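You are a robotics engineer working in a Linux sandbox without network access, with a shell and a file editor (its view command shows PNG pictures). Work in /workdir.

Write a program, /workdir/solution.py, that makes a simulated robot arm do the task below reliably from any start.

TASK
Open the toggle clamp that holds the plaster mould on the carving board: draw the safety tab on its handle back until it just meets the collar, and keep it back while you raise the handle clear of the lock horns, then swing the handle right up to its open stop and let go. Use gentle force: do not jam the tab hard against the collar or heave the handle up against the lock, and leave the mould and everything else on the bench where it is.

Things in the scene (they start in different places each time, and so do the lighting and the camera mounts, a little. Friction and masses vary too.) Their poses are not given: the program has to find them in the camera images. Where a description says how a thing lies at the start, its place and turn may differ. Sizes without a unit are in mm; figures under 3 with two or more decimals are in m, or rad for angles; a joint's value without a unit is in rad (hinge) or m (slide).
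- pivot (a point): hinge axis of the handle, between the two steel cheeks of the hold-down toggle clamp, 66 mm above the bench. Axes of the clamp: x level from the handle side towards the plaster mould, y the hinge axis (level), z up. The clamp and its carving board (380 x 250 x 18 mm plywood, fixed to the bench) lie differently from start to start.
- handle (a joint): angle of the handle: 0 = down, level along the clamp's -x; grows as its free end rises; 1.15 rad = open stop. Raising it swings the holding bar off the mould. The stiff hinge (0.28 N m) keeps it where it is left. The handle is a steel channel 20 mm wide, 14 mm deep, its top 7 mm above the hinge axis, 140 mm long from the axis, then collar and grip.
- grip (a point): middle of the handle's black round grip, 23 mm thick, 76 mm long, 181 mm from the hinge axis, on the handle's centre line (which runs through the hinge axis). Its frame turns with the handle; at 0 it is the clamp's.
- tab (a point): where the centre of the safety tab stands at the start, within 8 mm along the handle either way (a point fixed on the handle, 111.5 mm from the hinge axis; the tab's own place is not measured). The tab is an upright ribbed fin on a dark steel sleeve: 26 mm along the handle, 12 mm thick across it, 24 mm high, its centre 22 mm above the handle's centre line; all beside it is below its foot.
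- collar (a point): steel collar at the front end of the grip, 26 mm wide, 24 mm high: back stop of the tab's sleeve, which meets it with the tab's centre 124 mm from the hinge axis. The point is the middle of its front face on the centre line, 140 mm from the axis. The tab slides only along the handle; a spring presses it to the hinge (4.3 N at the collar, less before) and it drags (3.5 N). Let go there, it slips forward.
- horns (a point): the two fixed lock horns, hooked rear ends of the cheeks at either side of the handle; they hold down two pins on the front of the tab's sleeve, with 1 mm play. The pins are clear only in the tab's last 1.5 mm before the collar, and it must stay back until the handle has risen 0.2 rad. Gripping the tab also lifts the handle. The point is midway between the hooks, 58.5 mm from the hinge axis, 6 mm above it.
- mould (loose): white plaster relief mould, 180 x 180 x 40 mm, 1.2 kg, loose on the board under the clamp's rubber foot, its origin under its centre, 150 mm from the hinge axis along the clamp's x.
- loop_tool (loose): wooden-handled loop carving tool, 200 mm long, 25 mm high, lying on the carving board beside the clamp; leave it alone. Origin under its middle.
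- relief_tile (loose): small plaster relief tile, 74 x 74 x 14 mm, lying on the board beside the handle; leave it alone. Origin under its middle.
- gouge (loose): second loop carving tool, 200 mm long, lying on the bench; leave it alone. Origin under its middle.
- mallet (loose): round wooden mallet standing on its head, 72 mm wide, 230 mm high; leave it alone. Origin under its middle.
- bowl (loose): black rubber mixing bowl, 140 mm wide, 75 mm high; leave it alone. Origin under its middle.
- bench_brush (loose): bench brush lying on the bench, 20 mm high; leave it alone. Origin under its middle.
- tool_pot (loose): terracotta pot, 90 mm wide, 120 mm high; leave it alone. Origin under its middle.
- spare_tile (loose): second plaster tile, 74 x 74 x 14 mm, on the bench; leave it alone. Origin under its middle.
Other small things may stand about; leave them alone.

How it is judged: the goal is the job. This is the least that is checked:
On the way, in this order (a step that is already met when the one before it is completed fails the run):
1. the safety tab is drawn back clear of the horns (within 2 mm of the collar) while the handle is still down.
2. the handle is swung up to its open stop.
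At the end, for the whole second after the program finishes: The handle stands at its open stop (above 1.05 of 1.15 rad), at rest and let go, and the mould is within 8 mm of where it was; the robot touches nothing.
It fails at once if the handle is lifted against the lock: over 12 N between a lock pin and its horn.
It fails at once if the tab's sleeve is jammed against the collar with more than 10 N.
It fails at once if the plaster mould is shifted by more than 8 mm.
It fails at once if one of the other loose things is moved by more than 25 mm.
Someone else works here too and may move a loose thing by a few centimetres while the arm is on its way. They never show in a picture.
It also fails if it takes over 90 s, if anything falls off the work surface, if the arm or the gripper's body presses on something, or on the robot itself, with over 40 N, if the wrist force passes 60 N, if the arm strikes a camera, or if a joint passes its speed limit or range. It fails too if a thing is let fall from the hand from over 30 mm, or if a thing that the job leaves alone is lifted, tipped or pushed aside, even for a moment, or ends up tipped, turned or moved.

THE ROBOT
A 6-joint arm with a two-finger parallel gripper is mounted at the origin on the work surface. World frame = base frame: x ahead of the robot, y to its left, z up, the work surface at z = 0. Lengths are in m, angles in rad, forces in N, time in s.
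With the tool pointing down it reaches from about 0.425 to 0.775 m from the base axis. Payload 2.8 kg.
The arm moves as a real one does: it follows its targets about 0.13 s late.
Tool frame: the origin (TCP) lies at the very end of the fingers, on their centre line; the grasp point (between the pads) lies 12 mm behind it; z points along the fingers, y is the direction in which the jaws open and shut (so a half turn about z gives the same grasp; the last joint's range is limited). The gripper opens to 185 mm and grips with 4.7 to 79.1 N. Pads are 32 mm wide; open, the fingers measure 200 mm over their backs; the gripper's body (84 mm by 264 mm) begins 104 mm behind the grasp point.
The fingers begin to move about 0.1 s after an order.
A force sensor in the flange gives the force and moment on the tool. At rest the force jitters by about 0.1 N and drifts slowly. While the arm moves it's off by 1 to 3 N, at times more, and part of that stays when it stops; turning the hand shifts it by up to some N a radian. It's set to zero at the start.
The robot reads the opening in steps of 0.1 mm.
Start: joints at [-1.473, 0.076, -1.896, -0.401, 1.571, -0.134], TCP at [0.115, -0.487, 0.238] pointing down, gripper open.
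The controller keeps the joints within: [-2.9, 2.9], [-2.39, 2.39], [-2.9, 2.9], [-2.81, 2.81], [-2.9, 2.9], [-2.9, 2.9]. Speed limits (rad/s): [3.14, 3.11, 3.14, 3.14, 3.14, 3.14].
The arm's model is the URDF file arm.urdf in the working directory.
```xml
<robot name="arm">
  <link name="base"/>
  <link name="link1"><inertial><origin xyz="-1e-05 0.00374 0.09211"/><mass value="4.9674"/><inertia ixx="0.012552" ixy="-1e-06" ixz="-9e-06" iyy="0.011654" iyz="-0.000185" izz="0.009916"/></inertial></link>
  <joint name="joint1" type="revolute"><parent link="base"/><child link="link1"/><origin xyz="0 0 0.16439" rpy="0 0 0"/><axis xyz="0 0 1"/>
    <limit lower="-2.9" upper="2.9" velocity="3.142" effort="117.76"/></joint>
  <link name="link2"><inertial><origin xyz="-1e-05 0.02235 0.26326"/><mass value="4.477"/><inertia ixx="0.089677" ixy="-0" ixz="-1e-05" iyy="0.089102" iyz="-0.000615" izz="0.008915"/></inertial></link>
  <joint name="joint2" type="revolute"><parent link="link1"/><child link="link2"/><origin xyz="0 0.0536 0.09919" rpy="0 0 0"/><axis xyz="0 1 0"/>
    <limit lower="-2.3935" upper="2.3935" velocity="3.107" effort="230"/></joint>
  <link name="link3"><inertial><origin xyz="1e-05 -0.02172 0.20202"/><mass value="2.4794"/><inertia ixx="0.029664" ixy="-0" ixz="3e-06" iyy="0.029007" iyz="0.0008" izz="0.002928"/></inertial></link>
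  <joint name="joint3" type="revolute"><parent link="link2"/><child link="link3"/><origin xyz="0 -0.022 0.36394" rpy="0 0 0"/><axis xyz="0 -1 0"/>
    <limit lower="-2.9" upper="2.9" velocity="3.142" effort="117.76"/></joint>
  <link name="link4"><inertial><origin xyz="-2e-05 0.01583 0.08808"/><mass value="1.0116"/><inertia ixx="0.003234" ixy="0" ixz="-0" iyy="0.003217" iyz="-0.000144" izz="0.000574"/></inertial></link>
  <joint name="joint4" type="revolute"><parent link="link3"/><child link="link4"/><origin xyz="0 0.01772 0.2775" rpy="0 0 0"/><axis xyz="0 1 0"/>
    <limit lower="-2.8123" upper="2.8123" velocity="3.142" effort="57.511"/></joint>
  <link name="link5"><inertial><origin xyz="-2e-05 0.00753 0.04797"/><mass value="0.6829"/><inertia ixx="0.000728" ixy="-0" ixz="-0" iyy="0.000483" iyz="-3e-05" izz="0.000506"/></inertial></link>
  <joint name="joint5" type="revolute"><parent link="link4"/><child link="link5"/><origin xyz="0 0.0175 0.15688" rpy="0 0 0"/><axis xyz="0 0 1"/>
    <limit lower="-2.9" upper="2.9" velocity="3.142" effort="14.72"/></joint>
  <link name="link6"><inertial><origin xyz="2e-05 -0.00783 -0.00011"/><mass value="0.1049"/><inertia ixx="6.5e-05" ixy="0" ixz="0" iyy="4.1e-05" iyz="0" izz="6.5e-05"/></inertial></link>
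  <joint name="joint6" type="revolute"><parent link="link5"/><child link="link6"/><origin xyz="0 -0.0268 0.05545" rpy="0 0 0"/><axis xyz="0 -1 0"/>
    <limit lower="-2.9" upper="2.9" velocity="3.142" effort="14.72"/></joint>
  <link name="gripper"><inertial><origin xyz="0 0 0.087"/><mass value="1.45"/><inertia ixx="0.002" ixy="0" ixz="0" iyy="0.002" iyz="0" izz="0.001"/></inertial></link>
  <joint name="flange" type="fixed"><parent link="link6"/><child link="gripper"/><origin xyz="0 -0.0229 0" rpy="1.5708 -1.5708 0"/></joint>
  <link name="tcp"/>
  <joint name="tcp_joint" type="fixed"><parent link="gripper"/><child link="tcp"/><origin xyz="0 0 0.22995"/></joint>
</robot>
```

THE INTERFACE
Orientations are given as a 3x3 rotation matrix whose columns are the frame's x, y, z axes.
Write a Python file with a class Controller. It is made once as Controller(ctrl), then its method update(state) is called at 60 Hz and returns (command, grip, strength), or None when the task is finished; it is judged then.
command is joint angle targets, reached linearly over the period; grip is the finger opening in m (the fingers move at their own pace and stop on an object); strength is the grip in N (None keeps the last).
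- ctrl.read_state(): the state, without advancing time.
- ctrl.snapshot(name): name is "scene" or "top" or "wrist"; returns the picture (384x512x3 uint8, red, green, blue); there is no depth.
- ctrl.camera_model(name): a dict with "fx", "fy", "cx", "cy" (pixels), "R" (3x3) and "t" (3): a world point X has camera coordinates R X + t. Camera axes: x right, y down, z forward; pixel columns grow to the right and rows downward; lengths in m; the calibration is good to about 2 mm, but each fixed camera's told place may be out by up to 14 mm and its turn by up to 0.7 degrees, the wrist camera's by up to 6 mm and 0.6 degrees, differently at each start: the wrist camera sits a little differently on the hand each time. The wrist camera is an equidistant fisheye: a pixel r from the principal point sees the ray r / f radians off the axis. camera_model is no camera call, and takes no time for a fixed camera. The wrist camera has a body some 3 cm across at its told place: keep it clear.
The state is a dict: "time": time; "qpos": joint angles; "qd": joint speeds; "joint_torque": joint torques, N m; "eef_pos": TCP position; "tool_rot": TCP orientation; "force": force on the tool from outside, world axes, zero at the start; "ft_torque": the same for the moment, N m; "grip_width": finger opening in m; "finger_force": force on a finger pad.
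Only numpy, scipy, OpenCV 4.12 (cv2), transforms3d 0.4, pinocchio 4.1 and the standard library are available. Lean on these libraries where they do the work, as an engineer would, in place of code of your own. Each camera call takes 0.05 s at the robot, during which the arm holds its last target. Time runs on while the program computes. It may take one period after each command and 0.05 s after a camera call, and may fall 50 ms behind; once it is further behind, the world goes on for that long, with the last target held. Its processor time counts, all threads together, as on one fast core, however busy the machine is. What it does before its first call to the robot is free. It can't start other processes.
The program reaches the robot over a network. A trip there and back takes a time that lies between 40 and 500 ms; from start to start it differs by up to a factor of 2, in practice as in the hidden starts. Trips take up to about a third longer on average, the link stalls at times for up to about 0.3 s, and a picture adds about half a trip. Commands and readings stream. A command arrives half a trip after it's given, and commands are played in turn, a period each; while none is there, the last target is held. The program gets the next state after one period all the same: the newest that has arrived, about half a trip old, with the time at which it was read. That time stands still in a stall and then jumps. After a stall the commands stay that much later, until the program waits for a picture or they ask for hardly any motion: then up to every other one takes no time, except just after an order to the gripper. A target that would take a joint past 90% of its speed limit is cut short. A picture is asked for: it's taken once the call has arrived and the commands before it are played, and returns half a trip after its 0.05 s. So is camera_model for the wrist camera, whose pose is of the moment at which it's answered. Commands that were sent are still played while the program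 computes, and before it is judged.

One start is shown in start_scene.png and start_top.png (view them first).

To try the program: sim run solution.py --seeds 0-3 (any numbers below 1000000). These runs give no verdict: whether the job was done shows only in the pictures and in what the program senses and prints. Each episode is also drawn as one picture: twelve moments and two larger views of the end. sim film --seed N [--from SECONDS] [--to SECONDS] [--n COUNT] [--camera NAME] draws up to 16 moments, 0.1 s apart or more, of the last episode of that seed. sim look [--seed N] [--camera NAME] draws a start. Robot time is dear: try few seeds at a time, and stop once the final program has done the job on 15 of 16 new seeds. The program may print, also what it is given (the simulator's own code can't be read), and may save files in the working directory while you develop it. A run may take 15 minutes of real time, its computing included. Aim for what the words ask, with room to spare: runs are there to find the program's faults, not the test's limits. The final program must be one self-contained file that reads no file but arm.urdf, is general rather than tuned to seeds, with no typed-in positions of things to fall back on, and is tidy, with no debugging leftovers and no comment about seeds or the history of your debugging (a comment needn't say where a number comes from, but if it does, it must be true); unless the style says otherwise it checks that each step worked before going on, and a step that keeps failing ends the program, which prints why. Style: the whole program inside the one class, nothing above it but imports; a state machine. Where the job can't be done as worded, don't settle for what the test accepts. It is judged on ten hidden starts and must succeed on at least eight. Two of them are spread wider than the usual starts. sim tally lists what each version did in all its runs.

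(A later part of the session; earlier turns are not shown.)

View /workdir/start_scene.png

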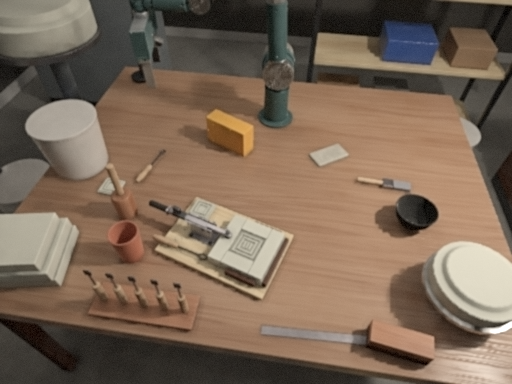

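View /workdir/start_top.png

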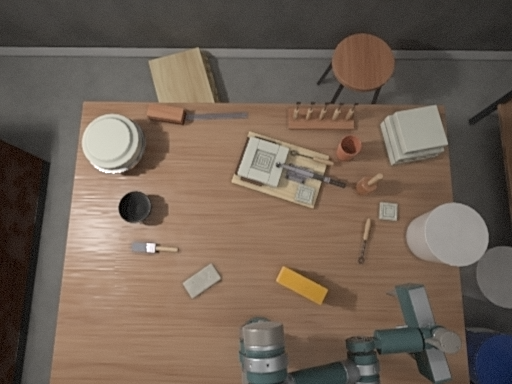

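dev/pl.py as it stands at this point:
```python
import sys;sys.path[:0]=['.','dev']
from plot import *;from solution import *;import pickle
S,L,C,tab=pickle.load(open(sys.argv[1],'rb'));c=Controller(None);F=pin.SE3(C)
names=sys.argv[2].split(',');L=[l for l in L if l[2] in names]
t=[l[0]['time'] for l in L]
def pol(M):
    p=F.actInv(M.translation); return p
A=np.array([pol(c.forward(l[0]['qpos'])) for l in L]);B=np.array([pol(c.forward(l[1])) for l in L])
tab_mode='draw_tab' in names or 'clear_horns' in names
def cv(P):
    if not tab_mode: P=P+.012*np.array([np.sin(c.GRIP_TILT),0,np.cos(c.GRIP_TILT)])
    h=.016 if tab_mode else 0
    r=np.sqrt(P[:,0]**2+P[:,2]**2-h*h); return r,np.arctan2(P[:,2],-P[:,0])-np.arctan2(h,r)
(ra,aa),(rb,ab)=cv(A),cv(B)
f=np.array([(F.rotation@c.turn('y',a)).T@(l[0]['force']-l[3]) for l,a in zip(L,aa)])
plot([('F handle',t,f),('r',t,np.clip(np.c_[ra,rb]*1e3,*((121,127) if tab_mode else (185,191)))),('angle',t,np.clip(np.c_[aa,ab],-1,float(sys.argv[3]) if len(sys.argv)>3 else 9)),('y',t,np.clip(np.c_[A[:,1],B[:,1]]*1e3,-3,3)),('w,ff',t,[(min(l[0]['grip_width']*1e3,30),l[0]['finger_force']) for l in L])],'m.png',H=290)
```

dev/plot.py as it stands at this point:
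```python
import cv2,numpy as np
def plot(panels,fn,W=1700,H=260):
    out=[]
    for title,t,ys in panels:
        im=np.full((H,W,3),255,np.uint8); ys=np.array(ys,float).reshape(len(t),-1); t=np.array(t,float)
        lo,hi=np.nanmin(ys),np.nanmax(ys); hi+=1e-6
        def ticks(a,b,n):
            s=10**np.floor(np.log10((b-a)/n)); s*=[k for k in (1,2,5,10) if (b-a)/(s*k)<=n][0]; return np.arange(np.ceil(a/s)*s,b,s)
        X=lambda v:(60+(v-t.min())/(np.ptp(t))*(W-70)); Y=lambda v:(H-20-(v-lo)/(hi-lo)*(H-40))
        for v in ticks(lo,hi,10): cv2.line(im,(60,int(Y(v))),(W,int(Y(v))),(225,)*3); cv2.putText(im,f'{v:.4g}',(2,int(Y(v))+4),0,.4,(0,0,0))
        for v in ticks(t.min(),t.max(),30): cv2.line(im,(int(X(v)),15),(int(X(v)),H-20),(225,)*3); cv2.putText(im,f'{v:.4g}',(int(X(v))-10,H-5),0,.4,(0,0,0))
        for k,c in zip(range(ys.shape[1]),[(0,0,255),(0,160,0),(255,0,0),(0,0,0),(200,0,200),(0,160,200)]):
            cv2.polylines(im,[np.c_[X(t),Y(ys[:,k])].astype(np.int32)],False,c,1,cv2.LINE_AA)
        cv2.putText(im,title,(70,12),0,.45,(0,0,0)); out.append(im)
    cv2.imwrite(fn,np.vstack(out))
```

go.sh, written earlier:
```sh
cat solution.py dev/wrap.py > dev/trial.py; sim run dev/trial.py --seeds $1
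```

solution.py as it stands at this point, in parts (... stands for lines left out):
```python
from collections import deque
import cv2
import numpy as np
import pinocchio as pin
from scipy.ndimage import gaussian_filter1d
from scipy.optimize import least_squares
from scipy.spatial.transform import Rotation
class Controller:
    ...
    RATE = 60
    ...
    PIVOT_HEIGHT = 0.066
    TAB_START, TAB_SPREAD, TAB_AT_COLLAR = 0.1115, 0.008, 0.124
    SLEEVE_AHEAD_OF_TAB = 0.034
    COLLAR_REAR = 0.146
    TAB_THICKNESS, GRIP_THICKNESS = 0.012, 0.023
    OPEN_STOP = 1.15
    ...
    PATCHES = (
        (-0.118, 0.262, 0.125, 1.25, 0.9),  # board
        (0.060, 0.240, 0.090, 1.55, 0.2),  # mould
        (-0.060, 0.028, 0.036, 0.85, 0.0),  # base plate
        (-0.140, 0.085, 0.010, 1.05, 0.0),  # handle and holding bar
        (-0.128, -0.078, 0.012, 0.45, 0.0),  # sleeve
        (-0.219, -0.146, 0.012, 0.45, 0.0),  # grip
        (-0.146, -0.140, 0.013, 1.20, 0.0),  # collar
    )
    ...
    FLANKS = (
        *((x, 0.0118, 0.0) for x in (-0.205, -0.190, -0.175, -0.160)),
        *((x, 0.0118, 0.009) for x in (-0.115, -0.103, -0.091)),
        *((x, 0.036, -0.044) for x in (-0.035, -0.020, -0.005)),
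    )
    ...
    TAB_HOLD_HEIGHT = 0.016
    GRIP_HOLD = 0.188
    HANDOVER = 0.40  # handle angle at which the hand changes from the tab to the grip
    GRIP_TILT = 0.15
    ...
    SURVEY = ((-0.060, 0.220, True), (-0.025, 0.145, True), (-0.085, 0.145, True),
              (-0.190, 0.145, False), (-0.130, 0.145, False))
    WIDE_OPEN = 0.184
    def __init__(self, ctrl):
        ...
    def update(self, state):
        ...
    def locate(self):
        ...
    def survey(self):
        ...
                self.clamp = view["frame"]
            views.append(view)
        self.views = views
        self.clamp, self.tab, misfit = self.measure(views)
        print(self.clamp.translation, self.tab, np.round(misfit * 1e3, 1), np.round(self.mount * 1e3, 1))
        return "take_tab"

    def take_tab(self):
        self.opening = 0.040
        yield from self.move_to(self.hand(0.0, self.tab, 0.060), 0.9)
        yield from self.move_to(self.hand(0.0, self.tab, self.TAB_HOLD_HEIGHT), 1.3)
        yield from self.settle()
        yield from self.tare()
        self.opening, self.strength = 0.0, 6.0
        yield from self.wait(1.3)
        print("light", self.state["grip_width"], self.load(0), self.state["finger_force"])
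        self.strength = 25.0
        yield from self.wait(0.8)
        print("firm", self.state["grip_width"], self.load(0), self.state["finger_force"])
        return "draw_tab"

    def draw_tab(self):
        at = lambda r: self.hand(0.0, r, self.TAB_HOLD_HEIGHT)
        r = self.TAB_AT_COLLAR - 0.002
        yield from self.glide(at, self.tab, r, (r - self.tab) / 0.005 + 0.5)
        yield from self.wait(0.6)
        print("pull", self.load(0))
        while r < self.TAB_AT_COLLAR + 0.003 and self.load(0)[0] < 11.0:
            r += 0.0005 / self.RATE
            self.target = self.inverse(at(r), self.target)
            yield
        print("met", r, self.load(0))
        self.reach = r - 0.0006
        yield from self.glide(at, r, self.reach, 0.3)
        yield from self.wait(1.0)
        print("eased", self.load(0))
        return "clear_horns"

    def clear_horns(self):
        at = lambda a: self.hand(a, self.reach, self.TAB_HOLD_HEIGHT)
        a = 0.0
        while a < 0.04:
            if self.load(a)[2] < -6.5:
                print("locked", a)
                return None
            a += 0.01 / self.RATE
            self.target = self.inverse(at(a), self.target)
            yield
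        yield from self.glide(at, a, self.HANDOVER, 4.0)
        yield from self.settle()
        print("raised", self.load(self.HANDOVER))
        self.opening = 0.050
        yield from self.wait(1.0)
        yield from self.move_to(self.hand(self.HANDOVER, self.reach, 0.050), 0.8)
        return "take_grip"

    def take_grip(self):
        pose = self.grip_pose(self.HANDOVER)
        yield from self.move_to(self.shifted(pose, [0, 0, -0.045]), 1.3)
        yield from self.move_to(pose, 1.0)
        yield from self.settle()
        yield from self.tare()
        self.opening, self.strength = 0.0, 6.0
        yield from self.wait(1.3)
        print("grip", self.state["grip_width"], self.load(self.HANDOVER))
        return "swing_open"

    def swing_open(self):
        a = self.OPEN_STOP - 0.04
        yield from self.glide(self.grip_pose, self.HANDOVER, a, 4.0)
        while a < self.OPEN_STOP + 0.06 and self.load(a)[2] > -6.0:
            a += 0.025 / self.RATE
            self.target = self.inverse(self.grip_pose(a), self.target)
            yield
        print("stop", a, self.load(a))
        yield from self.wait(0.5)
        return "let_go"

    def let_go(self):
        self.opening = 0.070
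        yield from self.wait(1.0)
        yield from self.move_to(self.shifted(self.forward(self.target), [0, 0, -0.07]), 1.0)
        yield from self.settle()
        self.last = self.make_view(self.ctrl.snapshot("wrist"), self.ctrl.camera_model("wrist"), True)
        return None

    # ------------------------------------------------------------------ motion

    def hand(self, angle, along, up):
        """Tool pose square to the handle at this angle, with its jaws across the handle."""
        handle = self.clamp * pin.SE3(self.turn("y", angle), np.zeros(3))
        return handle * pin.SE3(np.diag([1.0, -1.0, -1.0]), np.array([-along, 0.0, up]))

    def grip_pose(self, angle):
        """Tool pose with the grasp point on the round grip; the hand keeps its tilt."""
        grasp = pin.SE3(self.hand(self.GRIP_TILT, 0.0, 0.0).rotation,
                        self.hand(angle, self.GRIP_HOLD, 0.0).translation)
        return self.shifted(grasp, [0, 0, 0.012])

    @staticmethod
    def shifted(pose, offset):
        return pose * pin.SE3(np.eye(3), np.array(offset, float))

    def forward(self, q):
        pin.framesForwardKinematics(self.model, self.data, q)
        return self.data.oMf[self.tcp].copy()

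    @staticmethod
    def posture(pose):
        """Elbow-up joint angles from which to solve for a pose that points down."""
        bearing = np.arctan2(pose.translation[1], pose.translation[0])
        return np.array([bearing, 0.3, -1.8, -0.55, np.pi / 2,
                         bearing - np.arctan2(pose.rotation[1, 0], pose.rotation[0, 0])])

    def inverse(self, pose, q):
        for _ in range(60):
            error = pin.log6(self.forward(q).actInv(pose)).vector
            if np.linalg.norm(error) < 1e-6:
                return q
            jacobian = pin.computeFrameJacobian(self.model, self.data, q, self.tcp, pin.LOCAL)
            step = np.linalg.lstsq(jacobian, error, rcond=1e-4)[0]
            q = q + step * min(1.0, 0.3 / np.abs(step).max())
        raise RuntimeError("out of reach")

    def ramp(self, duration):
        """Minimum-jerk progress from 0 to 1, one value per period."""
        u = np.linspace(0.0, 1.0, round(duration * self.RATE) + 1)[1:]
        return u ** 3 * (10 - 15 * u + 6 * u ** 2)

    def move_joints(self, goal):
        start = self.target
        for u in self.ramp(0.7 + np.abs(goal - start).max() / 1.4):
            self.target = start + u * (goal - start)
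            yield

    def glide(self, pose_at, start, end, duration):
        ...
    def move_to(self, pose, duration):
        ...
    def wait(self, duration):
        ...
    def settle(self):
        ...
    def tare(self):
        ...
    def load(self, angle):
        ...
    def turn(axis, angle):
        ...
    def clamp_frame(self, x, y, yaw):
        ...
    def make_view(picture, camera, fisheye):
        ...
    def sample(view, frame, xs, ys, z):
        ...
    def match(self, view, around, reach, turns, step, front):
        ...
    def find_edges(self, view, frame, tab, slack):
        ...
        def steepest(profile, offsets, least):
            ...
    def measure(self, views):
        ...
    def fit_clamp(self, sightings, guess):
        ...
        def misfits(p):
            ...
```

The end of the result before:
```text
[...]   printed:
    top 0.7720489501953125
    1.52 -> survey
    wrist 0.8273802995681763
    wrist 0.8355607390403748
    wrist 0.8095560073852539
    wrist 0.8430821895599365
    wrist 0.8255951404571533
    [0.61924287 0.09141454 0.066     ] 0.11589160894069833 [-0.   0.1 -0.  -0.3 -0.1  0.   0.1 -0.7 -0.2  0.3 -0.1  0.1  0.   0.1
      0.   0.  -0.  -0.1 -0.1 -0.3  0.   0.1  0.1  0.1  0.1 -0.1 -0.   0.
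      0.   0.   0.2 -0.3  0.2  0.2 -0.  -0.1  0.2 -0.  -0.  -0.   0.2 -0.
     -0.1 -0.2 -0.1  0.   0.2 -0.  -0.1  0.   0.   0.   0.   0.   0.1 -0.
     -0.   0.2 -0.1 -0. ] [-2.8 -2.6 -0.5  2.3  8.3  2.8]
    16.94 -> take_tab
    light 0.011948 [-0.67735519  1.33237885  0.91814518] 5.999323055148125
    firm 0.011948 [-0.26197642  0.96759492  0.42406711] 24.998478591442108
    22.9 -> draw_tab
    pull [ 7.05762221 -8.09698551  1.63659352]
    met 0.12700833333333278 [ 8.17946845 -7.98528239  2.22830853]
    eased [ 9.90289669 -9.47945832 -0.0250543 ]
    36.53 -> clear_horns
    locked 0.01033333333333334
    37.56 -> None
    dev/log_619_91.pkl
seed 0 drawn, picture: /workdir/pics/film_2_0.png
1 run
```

```bash
cd /workdir; python3 dev/pl.py dev/log_619_91.pkl take_tab,draw_tab,clear_horns 0.05
```

View /workdir/m.png

View /workdir/pics/film_2_0.png

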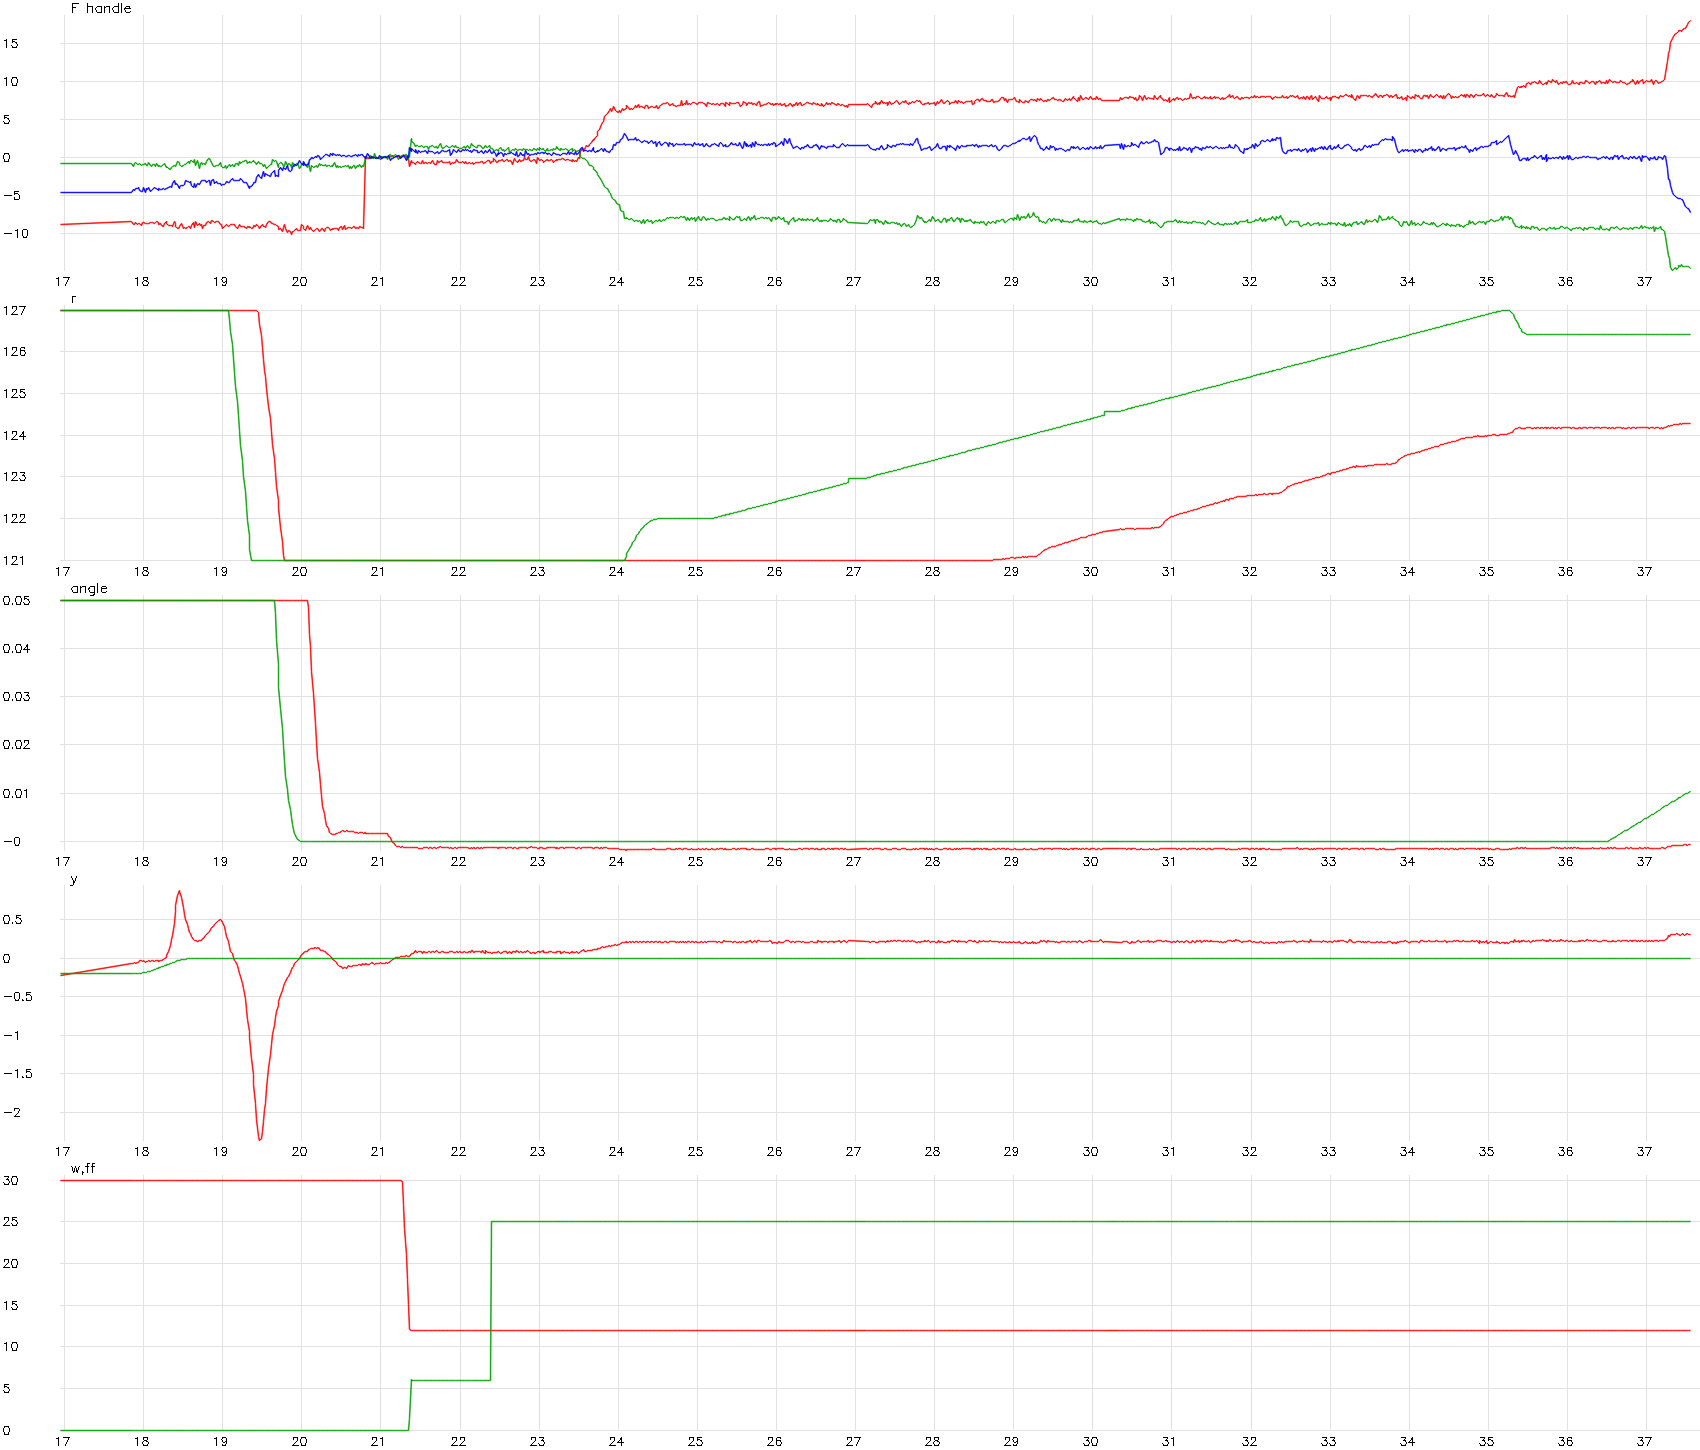

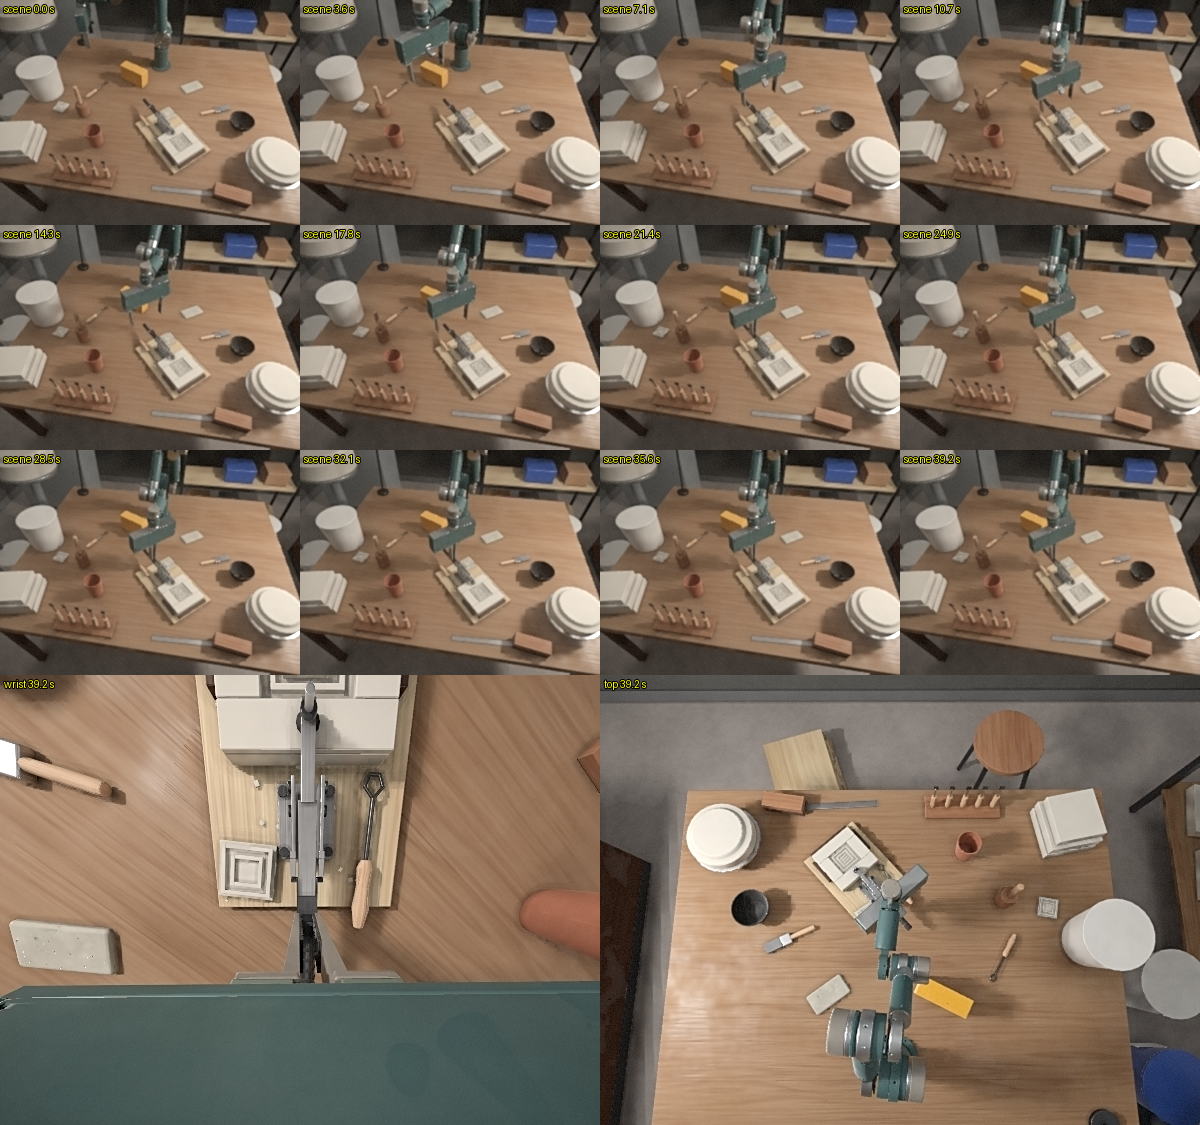

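```bash
cd /workdir; cat > dev/pj.py <<'E'
import sys;sys.path[:0]=['.','dev']
from plot import *;from solution import *;import pickle
S,L,C,tab=pickle.load(open(sys.argv[1],'rb'));c=Controller(None);F=pin.SE3(C)
t0,t1=map(float,sys.argv[2:4]);L=[l for l in L if t0<l[0]['time']<t1]
t=[l[0]['time'] for l in L];q=np.array([l[0]['qpos'] for l in L]);qc=np.array([l[1] for l in L])
g=np.array([pin.computeGeneralizedGravity(c.model,c.data,x).copy() for x in q])
tau=np.array([l[0]['joint_torque'] for l in L])-g
R0=c.forward(qc[0]).rotation
plot([('q-q0 mrad',t,(q-qc[0])*1e3),('qc-q0',t,(qc-qc[0])*1e3),('qc-q',t,np.clip((qc-q)*1e3,-12,12)),('tau-g',t,tau),('M',t,[F.rotation.T@(l[0]['ft_torque']-L[0][0]['ft_torque']) for l in L]),('rot err',t,[F.rotation.T@pin.log3(c.forward(a).rotation@c.forward(b).rotation.T)*1e3 for a,b in zip(q,qc)])],'m.png',H=270)
print(q[0]);print(np.round(pin.computeFrameJacobian(c.model,c.data,q[0],c.tcp,pin.LOCAL),3))
E
python3 dev/pj.py dev/log_619_91.pkl 20.5 40
```

View /workdir/m.png

```text
[-0.09948152  0.45428956 -2.08600093 -0.97005736  1.57080301 -0.83139426]
[[ 0.346 -0.122  0.343 -0.188  0.207  0.   ]
 [-0.406 -0.134  0.376 -0.207 -0.188 -0.   ]
 [-0.     0.529 -0.369  0.212  0.     0.   ]
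 [ 0.     0.739 -0.739  0.739  0.674  0.   ]
 [ 0.    -0.674  0.674 -0.674  0.739  0.   ]
 [-1.     0.    -0.     0.    -0.     1.   ]]
```

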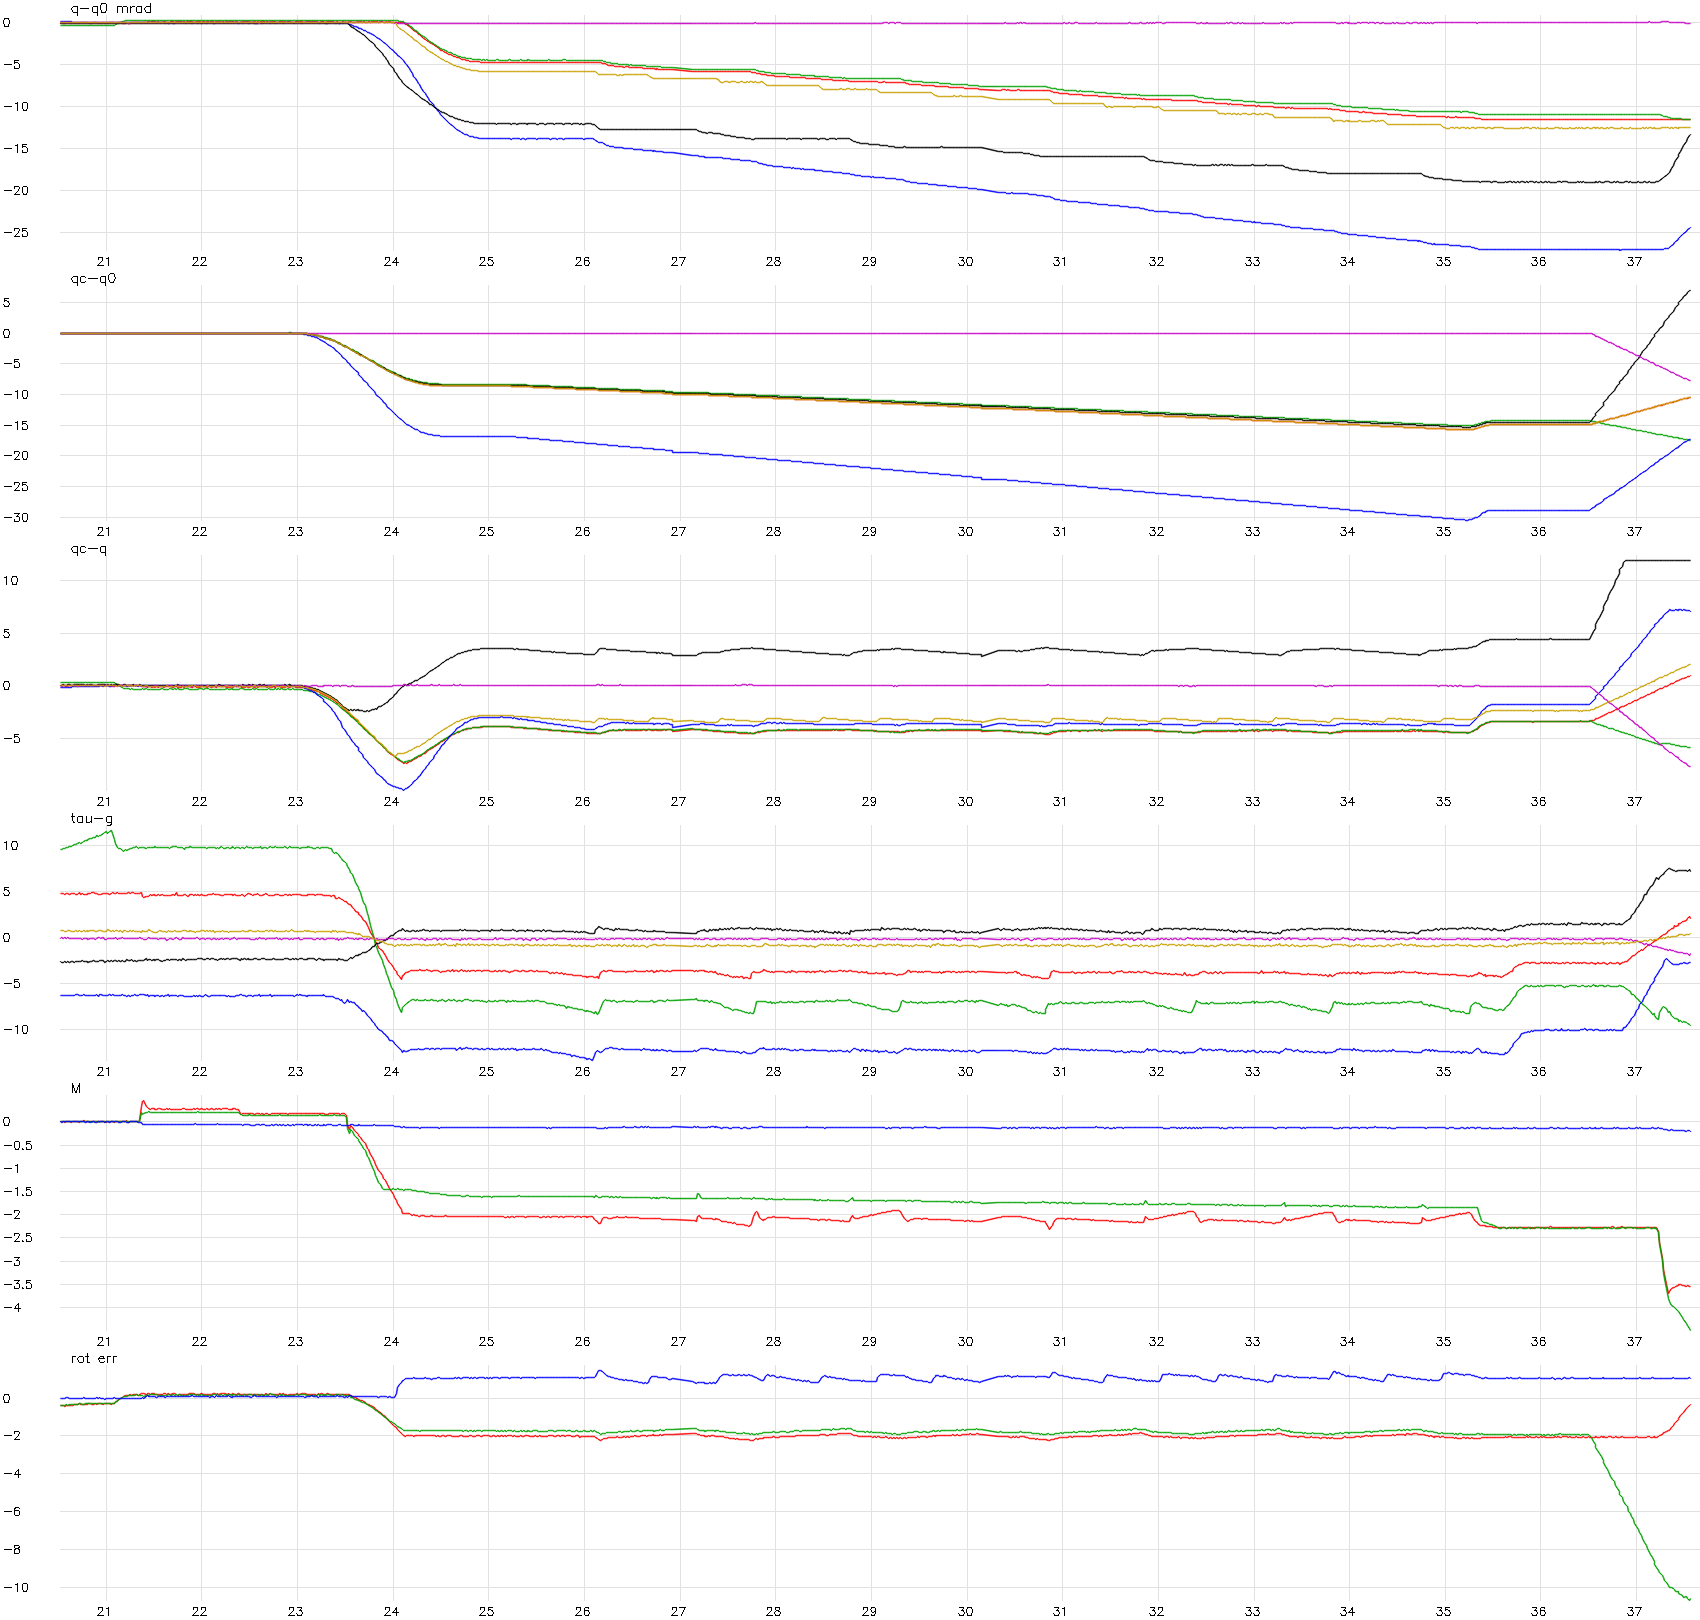

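```bash
cd /workdir; cat > dev/idn.py <<'E'
import sys;sys.path[:0]=['.','dev']
from plot import *;from solution import *;import pickle
np.set_printoptions(precision=3,suppress=True,linewidth=160)
c=Controller(None)
def fr(L):
    t=np.array([l[0]['time'] for l in L]);k=np.r_[True,np.diff(t)>1e-4];L=[l for l,a in zip(L,k) if a];t=t[k]
    q=np.array([l[0]['qpos'] for l in L]);v=np.array([l[0]['qd'] for l in L]);tau=np.array([l[0]['joint_torque'] for l in L])
    a=gaussian_filter1d(np.gradient(v,t,axis=0),1.5,axis=0)
    r=tau-np.array([pin.rnea(c.model,c.data,*x).copy() for x in zip(q,v,a)]);g=np.array([pin.computeGeneralizedGravity(c.model,c.data,x).copy() for x in q])
    for j in range(6):
        m=np.abs(v[:,j])>.015
        if m.sum()<20: continue
        A=np.c_[np.sign(v[m,j]),v[m,j],a[m,j],np.ones(m.sum())];x=np.linalg.lstsq(A,r[m,j],rcond=None)[0]
        print(j+1,m.sum(),'Fc,b,arm,off',x,'rms %.2f'%np.std(A@x-r[m,j]),'Fc/eff %.4f'%(x[0]/c.model.effortLimit[j]))
    return v,r
for f in sys.argv[1:]:
    print(f);D=pickle.load(open(f,'rb'));L=D[1]
    fr([l for l in L if len(l)<3 or l[2] in('locate','survey') or (l[2]=='take_tab' and l[0]['finger_force']<.1)])
E
python3 dev/idn.py dev/ex1.pkl dev/log_619_91.pkl
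python3 - <<'E'
import sys;sys.path[:0]=['.','dev']
from plot import *;from solution import *;import pickle
np.set_printoptions(precision=3,suppress=True,linewidth=160)
S,L,C,tab=pickle.load(open('dev/log_619_91.pkl','rb'));c=Controller(None)
t=np.array([l[0]['time'] for l in L]);q=np.array([l[0]['qpos'] for l in L]);qc=np.array([l[1] for l in L]);tau=np.array([l[0]['joint_torque'] for l in L])-np.array([pin.computeGeneralizedGravity(c.model,c.data,x).copy() for x in q])
m=(t>22)
for lag in [.25,.3,.33,.36,.4]:
    e=np.array([np.interp(t-lag,t,qc[:,j]) for j in range(6)]).T-q
    o=[np.polyfit(e[m,j],tau[m,j],1) for j in range(6)]
    print(lag,np.array(o)[:,0],np.array(o)[:,0]/c.model.effortLimit,np.array([np.std(np.polyval(o[j],e[m,j])-tau[m,j]) for j in range(6)]))
# friction during the pull
m=(t>26)&(t<35);z=L[np.argmax(t>20.9)][0]
ext=[]
for l in [l for l,a in zip(L,m) if a]:
    J=pin.computeFrameJacobian(c.model,c.data,l[0]['qpos'],c.tcp,pin.LOCAL_WORLD_ALIGNED);ext.append(J[:3].T@(l[0]['force']-z['force']))
x=tau[m]+ext;print(x.mean(0),x.min(0),x.max(0))
E
```

```text
dev/ex1.pkl
1 316 Fc,b,arm,off [4.832 3.44  2.31  0.031] rms 0.12 Fc/eff 0.0410
2 442 Fc,b,arm,off [ 9.636  9.41   6.524 -0.052] rms 0.22 Fc/eff 0.0419
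3 470 Fc,b,arm,off [6.512 5.116 2.3   0.024] rms 0.16 Fc/eff 0.0553
4 503 Fc,b,arm,off [2.692 1.07  0.221 0.006] rms 0.08 Fc/eff 0.0468
6 498 Fc,b,arm,off [0.704 0.29  0.088 0.003] rms 0.06 Fc/eff 0.0479
dev/log_619_91.pkl
1 432 Fc,b,arm,off [ 4.835  3.513  2.312 -0.012] rms 0.12 Fc/eff 0.0411
2 598 Fc,b,arm,off [ 9.692  9.273  6.567 -0.035] rms 0.24 Fc/eff 0.0421
3 576 Fc,b,arm,off [6.473 5.247 2.299 0.07 ] rms 0.13 Fc/eff 0.0550
4 553 Fc,b,arm,off [ 2.685  1.082  0.216 -0.003] rms 0.07 Fc/eff 0.0467
6 483 Fc,b,arm,off [ 0.712  0.287  0.083 -0.001] rms 0.06 Fc/eff 0.0484
0.25 [1934.508 4276.066 1265.851  603.724  263.392  418.723] [16.428 18.592 10.749 10.498 17.893 28.446] [0.625 1.128 0.975 0.416 0.064 0.192]
0.3 [1999.413 4368.355 1440.55   669.259  291.373  448.791] [16.979 18.993 12.233 11.637 19.794 30.489] [0.453 0.825 0.749 0.333 0.059 0.153]
0.33 [2030.271 4408.385 1547.432  711.397  309.885  464.959] [17.241 19.167 13.141 12.37  21.052 31.587] [0.364 0.676 0.596 0.278 0.057 0.131]
0.36 [2054.824 4436.288 1652.115  756.001  330.415  479.327] [17.449 19.288 14.03  13.145 22.447 32.563] [0.301 0.581 0.436 0.22  0.056 0.109]
0.4 [2076.694 4453.67  1779.3    818.113  361.051  495.177] [17.635 19.364 15.11  14.225 24.528 33.64 ] [0.291 0.591 0.251 0.145 0.056 0.085]
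[ -4.772 -10.12   -5.84   -2.825  -0.247  -0.889] [ -5.838 -11.731  -7.212  -3.424  -0.541  -1.105] [-4.392 -9.352 -5.364 -2.268  0.054 -0.68 ]
```

```bash
cd /workdir; python3 - <<'E'
import sys;sys.path[:0]=['.','dev']
from plot import *;from solution import *;import pickle
np.set_printoptions(precision=3,suppress=True,linewidth=160)
S,L,C,tab=pickle.load(open('dev/log_619_91.pkl','rb'));c=Controller(None)
t=np.array([l[0]['time'] for l in L]);q=np.array([l[0]['qpos'] for l in L]);qc=np.array([l[1] for l in L]);tau=np.array([l[0]['joint_torque'] for l in L])-np.array([pin.computeGeneralizedGravity(c.model,c.data,x).copy() for x in q])
a=(t>22)&(t<22.9);b=(t>36.1)&(t<36.5);e=qc-q
print((tau[b].mean(0)-tau[a].mean(0))/(e[b].mean(0)-e[a].mean(0)))
m=(t>37.0)&(t<37.25);print([np.polyfit(t[m],tau[m,j],1)[0]/np.polyfit(t[m],qc[m,j],1)[0] for j in range(6)])
m=(t>37.0);print(np.polyfit(t[m],tau[m,4],1)[0]/np.polyfit(t[m],qc[m,4]-q[m,4],1)[0])
m=(t>35)
for i in np.where(t>36.45)[0][::2]: print(t[i],(qc[i]-qc[b][0])*1e3,(q[i]-q[b][0])*1e3,tau[i]-tau[b].mean(0))
E
```

```text
[2243.468 4888.17  2108.722  871.293  608.625  566.34 ]
[np.float64(1582.7446364295563), np.float64(2854.053208556319), np.float64(1611.193752928649), np.float64(690.8102323488372), np.float64(376.88072108187936), np.float64(344.97128725307294)]
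352.14203776190675
36.4583 [0. 0. 0. 0. 0. 0.] [-0.002 -0.005 -0.019 -0.003 -0.009  0.012] [ 0.03  -0.031  0.121  0.067  0.024  0.06 ]
36.5 [0. 0. 0. 0. 0. 0.] [-0.007  0.009 -0.019  0.002  0.004  0.024] [0.013 0.081 0.011 0.002 0.041 0.003]
36.5333 [ 0.072 -0.051  0.187  0.349 -0.125  0.072] [-0.007 -0.001 -0.013 -0.001 -0.018  0.013] [ 0.048 -0.038  0.063  0.02  -0.009 -0.033]
36.5667 [ 0.214 -0.156  0.555  1.043 -0.374  0.214] [-0.002 -0.    -0.02  -0.011 -0.017  0.024] [-0.036 -0.065  0.057  0.044  0.02   0.072]
36.5917 [ 0.355 -0.261  0.924  1.737 -0.624  0.356] [-0.002 -0.003 -0.001 -0.008 -0.017  0.023] [ 0.086 -0.083  0.023  0.018  0.058  0.052]
36.6333 [ 0.497 -0.366  1.292  2.431 -0.873  0.497] [-0.005  0.005 -0.02   0.002  0.001  0.041] [-0.014  0.029 -0.083 -0.108  0.02   0.072]
36.6583 [ 0.639 -0.47   1.661  3.126 -1.123  0.639] [ 0.004  0.003 -0.034 -0.001 -0.004  0.018] [ 0.025 -0.003 -0.104  0.072 -0.002 -0.06 ]
36.7 [ 0.78  -0.574  2.03   3.82  -1.372  0.781] [ 0.015 -0.006 -0.006  0.018 -0.021  0.031] [-0.108  0.007  0.099 -0.009  0.039  0.137]
36.725 [ 0.922 -0.677  2.399  4.514 -1.621  0.923] [-0.001 -0.005 -0.024 -0.006  0.024  0.037] [0.02  0.004 0.094 0.015 0.014 0.072]
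36.7667 [ 1.063 -0.781  2.768  5.208 -1.87   1.065] [-0.012  0.001 -0.014  0.004 -0.019  0.011] [-0.076 -0.035  0.042  0.069  0.019  0.079]
36.8 [ 1.205 -0.884  3.138  5.902 -2.119  1.207] [ 0.004 -0.031 -0.007  0.013  0.     0.013] [ 0.077 -0.058 -0.08  -0.011  0.01   0.056]
36.825 [ 1.346 -0.986  3.507  6.596 -2.368  1.349] [-0.017 -0.01  -0.041 -0.012 -0.009  0.01 ] [-0.101  0.02  -0.006 -0.05   0.088 -0.078]
36.8667 [ 1.488 -1.089  3.877  7.29  -2.617  1.491] [ 0.003 -0.009 -0.014 -0.001  0.003  0.007] [ 0.121 -0.069  0.234  0.03  -0.019 -0.023]
36.9 [ 1.629 -1.191  4.247  7.983 -2.866  1.633] [-0.01  -0.007 -0.027  0.01  -0.023  0.019] [ 0.194 -0.365  0.56   0.376 -0.031  0.071]
36.9333 [ 1.771 -1.293  4.617  8.677 -3.115  1.775] [-0.012 -0.004 -0.016  0.014 -0.009  0.045] [ 0.548 -0.595  0.996  0.643 -0.06   0.087]
36.9667 [ 1.912 -1.394  4.987  9.371 -3.364  1.917] [-0.035 -0.007 -0.029 -0.014 -0.02   0.008] [ 0.793 -0.968  1.486  1.104 -0.224  0.097]
37.0 [ 2.053 -1.495  5.358 10.064 -3.613  2.059] [-0.003  0.015 -0.03  -0.006 -0.008  0.011] [ 1.07  -1.334  2.13   1.641 -0.147  0.178]
37.0333 [ 2.195 -1.596  5.728 10.758 -3.861  2.201] [ 0.005  0.001 -0.016 -0.003  0.004  0.005] [ 1.286 -1.686  2.736  2.125 -0.334  0.198]
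37.0583 [ 2.336 -1.697  6.099 11.451 -4.11   2.344] [ 0.009 -0.002 -0.033 -0.009 -0.029  0.03 ] [ 1.428 -2.014  3.145  2.579 -0.432  0.2  ]
37.1 [ 2.477 -1.797  6.47  12.144 -4.359  2.486] [ 0.01   0.002 -0.005  0.    -0.013  0.036] [ 1.821 -2.34   3.91   3.173 -0.457  0.295]
37.1333 [ 2.619 -1.898  6.841 12.838 -4.607  2.628] [-0.015 -0.005 -0.02   0.008  0.029  0.034] [ 1.977 -2.635  4.536  3.873 -0.67   0.39 ]
37.1667 [ 2.76  -1.997  7.212 13.531 -4.856  2.771] [ 0.008 -0.    -0.012 -0.004 -0.009 -0.005] [ 2.235 -3.066  5.036  4.245 -0.841  0.354]
37.1917 [ 2.901 -2.097  7.584 14.224 -5.104  2.913] [-0.004 -0.022 -0.028 -0.004 -0.017  0.02 ] [ 2.513 -3.258  5.61   4.652 -0.816  0.437]
37.225 [ 3.043 -2.196  7.955 14.917 -5.352  3.055] [-0.016 -0.02  -0.     0.081  0.006  0.005] [ 2.658 -3.647  6.253  4.853 -0.926  0.484]
37.2667 [ 3.184 -2.295  8.327 15.61  -5.6    3.198] [-0.017 -0.184  0.056  0.414  0.033  0.03 ] [ 2.976 -2.297  6.948  5.402 -0.984  0.536]
37.2917 [ 3.325 -2.394  8.699 16.303 -5.849  3.34 ] [-0.004 -0.245  0.111  0.645  0.038  0.038] [ 3.073 -2.338  7.537  5.635 -1.092  0.594]
37.3333 [ 3.466 -2.492  9.07  16.996 -6.097  3.483] [-0.025 -0.378  0.174  0.978  0.072  0.035] [ 3.539 -2.858  7.609  6.066 -1.283  0.77 ]
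37.3667 [ 3.608 -2.59   9.443 17.689 -6.345  3.625] [-0.006 -0.436  0.464  1.585 -0.023  0.027] [ 3.75  -3.156  7.232  5.938 -1.266  0.783]
37.4 [ 3.749 -2.688  9.815 18.382 -6.593  3.768] [ 0.016 -0.469  0.881  2.34  -0.037  0.036] [ 4.073 -3.546  7.139  5.846 -1.361  0.76 ]
37.4333 [ 3.89  -2.785 10.187 19.075 -6.841  3.911] [-0.007 -0.473  1.256  3.055 -0.07   0.019] [ 4.115 -3.674  7.163  5.836 -1.452  0.867]
37.4583 [ 4.031 -2.883 10.56  19.767 -7.088  4.053] [ 0.012 -0.512  1.515  3.585 -0.063  0.023] [ 4.343 -3.784  7.236  5.854 -1.488  0.932]
37.4917 [ 4.172 -2.979 10.933 20.46  -7.336  4.196] [ 0.01  -0.589  1.896  4.312 -0.086  0.037] [ 4.585 -3.859  7.343  5.785 -1.533  0.919]
37.5333 [ 4.313 -3.076 11.306 21.153 -7.584  4.339] [ 0.003 -0.631  2.345  5.173 -0.096  0.047] [ 4.865 -4.08   7.285  5.77  -1.569  0.968]
37.5583 [ 4.384 -3.124 11.492 21.499 -7.708  4.41 ] [ 0.014 -0.656  2.587  5.687 -0.12   0.039] [ 4.914 -4.264  7.358  5.74  -1.564  1.077]
```

```bash
cd /workdir; python3 - <<'E'
s=open('solution.py').read()
a=s.index('    def take_tab'); b=s.index('    # ------------------------------------------------------------------ motion')
new='''    def take_tab(self):
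        self.opening = 0.040
        yield from self.move_to(self.hand(0.0, self.tab, 0.060), 0.9)
        yield from self.move_to(self.hand(0.0, self.tab, self.TAB_HOLD_HEIGHT), 1.3)
        yield from self.grasp()
        print("light", self.state["grip_width"], self.load(0), self.state["finger_force"])
        self.strength = 25.0
        yield from self.wait(0.4)
        return "draw_tab"

    def draw_tab(self):
        at = lambda r: self.hand(0.0, r, self.TAB_HOLD_HEIGHT)
        near = self.TAB_AT_COLLAR - 0.0025
        for u in self.ramp(0.4):
            self.press[0] = 6.0 * u
            self.work(at(self.tab), 0.0)
            yield
        for u in self.ramp(0.8 + (near - self.tab) / 0.005):
            self.work(at(self.tab + u * (near - self.tab)), 0.0)
            yield
        yield from self.wait(0.6)
        sliding = self.load(0)[0]
        print("pull", self.load(0))
        r = near
        while r < self.TAB_AT_COLLAR + 0.003 and self.load(0)[0] < sliding + 2.3:
            r += 0.0007 / self.RATE
            self.work(at(r), 0.0)
            yield
        yield from self.wait(0.5)
        self.reach = -self.clamp.actInv(np.array(self.state["eef_pos"]))[0]
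        print("met", r, self.reach, self.load(0))
        self.r = r
        return "clear_horns"

    def clear_horns(self):
        at = lambda a: self.hand(a, self.r, self.TAB_HOLD_HEIGHT)
        start = self.press.copy()
        goal = np.array([start[0] - (self.load(0)[0] - 6.5), start[1], -3.5])
        for u in self.ramp(0.4):
            self.press = start + u * (goal - start)
            self.work(at(0.0), 0.0)
            yield
        angles = np.r_[0.04 * self.ramp(3.0), 0.04 + (self.HANDOVER - 0.04) * self.ramp(5.0)]
        for a in angles:
            if self.load(a)[2] < -9:
                print("locked", a)
                return None
            self.work(at(a), a, 6.5)
            yield
        yield from self.wait(0.5)
        print("raised", self.load(self.HANDOVER))
        yield from self.release(0.050)
        yield from self.move_to(self.hand(self.HANDOVER, self.reach, 0.050), 0.8)
        return "take_grip"

    def take_grip(self):
        pose = self.grip_pose(self.HANDOVER)
        yield from self.move_to(self.shifted(pose, [0, 0, -0.045]), 1.3)
        yield from self.move_to(pose, 1.0)
        yield from self.grasp()
        print("grip", self.state["grip_width"], self.load(self.HANDOVER))
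        return "swing_open"

    def swing_open(self):
        near = self.OPEN_STOP - 0.03
        self.press[2] = -2.0
        for u in self.ramp(4.5):
            a = self.HANDOVER + u * (near - self.HANDOVER)
            self.work(self.grip_pose(a), a, 0.0)
            yield
        yield from self.wait(0.5)
        free = self.load(a)[2]
        while a < self.OPEN_STOP + 0.06 and self.load(a)[2] > free - 3.0:
            a += 0.015 / self.RATE
            self.work(self.grip_pose(a), a, 0.0)
            yield
        print("stop", a, free, self.load(a))
        yield from self.wait(0.3)
        return "let_go"

    def let_go(self):
        yield from self.release(0.070)
        yield from self.move_to(self.shifted(self.forward(self.target), [0, 0, -0.07]), 1.0)
        yield from self.settle()
        self.last = self.make_view(self.ctrl.snapshot("wrist"), self.ctrl.camera_model("wrist"), True)
        return None

    # ------------------------------------------------------------------ working in contact

    def grasp(self):
        yield from self.settle()
        yield from self.tare()
        self.opening, self.strength = 0.0, 6.0
        yield from self.wait(1.2)
        q = np.array(self.state["qpos"])
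        self.held_torque = (self.state["joint_torque"] - self.STIFFNESS * (self.target - q)
                            - pin.computeGeneralizedGravity(self.model, self.data, q))
        self.course = self.target
        self.sense = np.clip(self.held_torque / self.FRICTION, -1, 1)
        self.press = np.zeros(3)

    def work(self, pose, angle, pull=None):
        q = self.inverse(pose, self.course)
        self.sense = np.clip(self.sense + (q - self.course) / 5e-5, -1, 1)
        self.course = q
        load = self.load(angle)
        self.press[1] -= 0.6 * load[1] / self.RATE
        if pull is not None:
            self.press[0] += 0.6 * (pull - load[0]) / self.RATE
        force = self.clamp.rotation @ self.turn("y", angle) @ self.press
        jacobian = pin.computeFrameJacobian(self.model, self.data, q, self.tcp, pin.LOCAL_WORLD_ALIGNED)
        torque = self.FRICTION * self.sense - jacobian[:3].T @ force - self.held_torque
        self.target = q + torque / self.STIFFNESS

    def release(self, opening):
        start, goal = self.target, self.state["qpos"] - self.held_torque / self.STIFFNESS
        for u in self.ramp(0.3):
            self.target = start + u * (goal - start)
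            yield
        self.opening = opening
        yield from self.wait(1.0)

'''
s=s[:a]+new+s[b:]
s=s.replace('''    RATE = 60
''','''    RATE = 60
    STIFFNESS = np.array([2100.0, 4500.0, 2000.0, 880.0, 400.0, 480.0])
    FRICTION = np.array([4.8, 9.6, 6.4, 2.7, 0.7, 0.7])
''')
open('solution.py','w').write(s)
E
sh dev/go.sh 1
```

```text
seed 1: ran (38.97 s, 0.6 s of it while the program computed)
  peaks (forces smoothed over 0.04 s; joint_speed as a share of its limit): {'wrist_N': 13.63, 'joint_speed': 0.64}
  printed:
    top 0.768203616142273
    1.48 -> survey
    wrist 0.7896344065666199
    wrist 0.7955747246742249
    wrist 0.768547534942627
    wrist 0.8250943422317505
    wrist 0.7999476790428162
    [0.49714265 0.14942028 0.066     ] 0.11389210320831714 [-0.1 -0.1 -0.1 -0.2  0.2  0.3 -0.  -0.1  0.2  0.  -0.   0.   0.  -0.
     -0.   0.1  0.   0.  -0.2 -0.2 -0.   0.2 -0.1  0.1  0.1 -0.1  0.1 -0.
     -0.1  0.  -0.2  0.1  0.3 -0.  -0.1  0.  -0.1  0.1  0.   0.  -0.1 -0.
     -0.1 -0.1  0.1 -0.1  0.1  0.  -0.1 -0.   0.   0.2  0.1  0.1 -0.2 -0.2
      0.4 -0.1  0. ] [ 4.  -1.9 -0.4  1.6  2.6  2.3]
    15.06 -> take_tab
    light 0.011948 [-0.48325203  3.25412045  5.3889432 ] 6.000082790851593
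    20.11 -> draw_tab
    pull [7.84831242 0.7291772  5.72575431]
    met 0.1260033333333307 0.12436206015591719 [10.87579515 -1.57911407  2.72020686]
    30.36 -> clear_horns
    locked 0.362734375
    37.49 -> None
    dev/log_497_149.pkl
seed 1 drawn, picture: /workdir/pics/film_3_1.png
1 run
```

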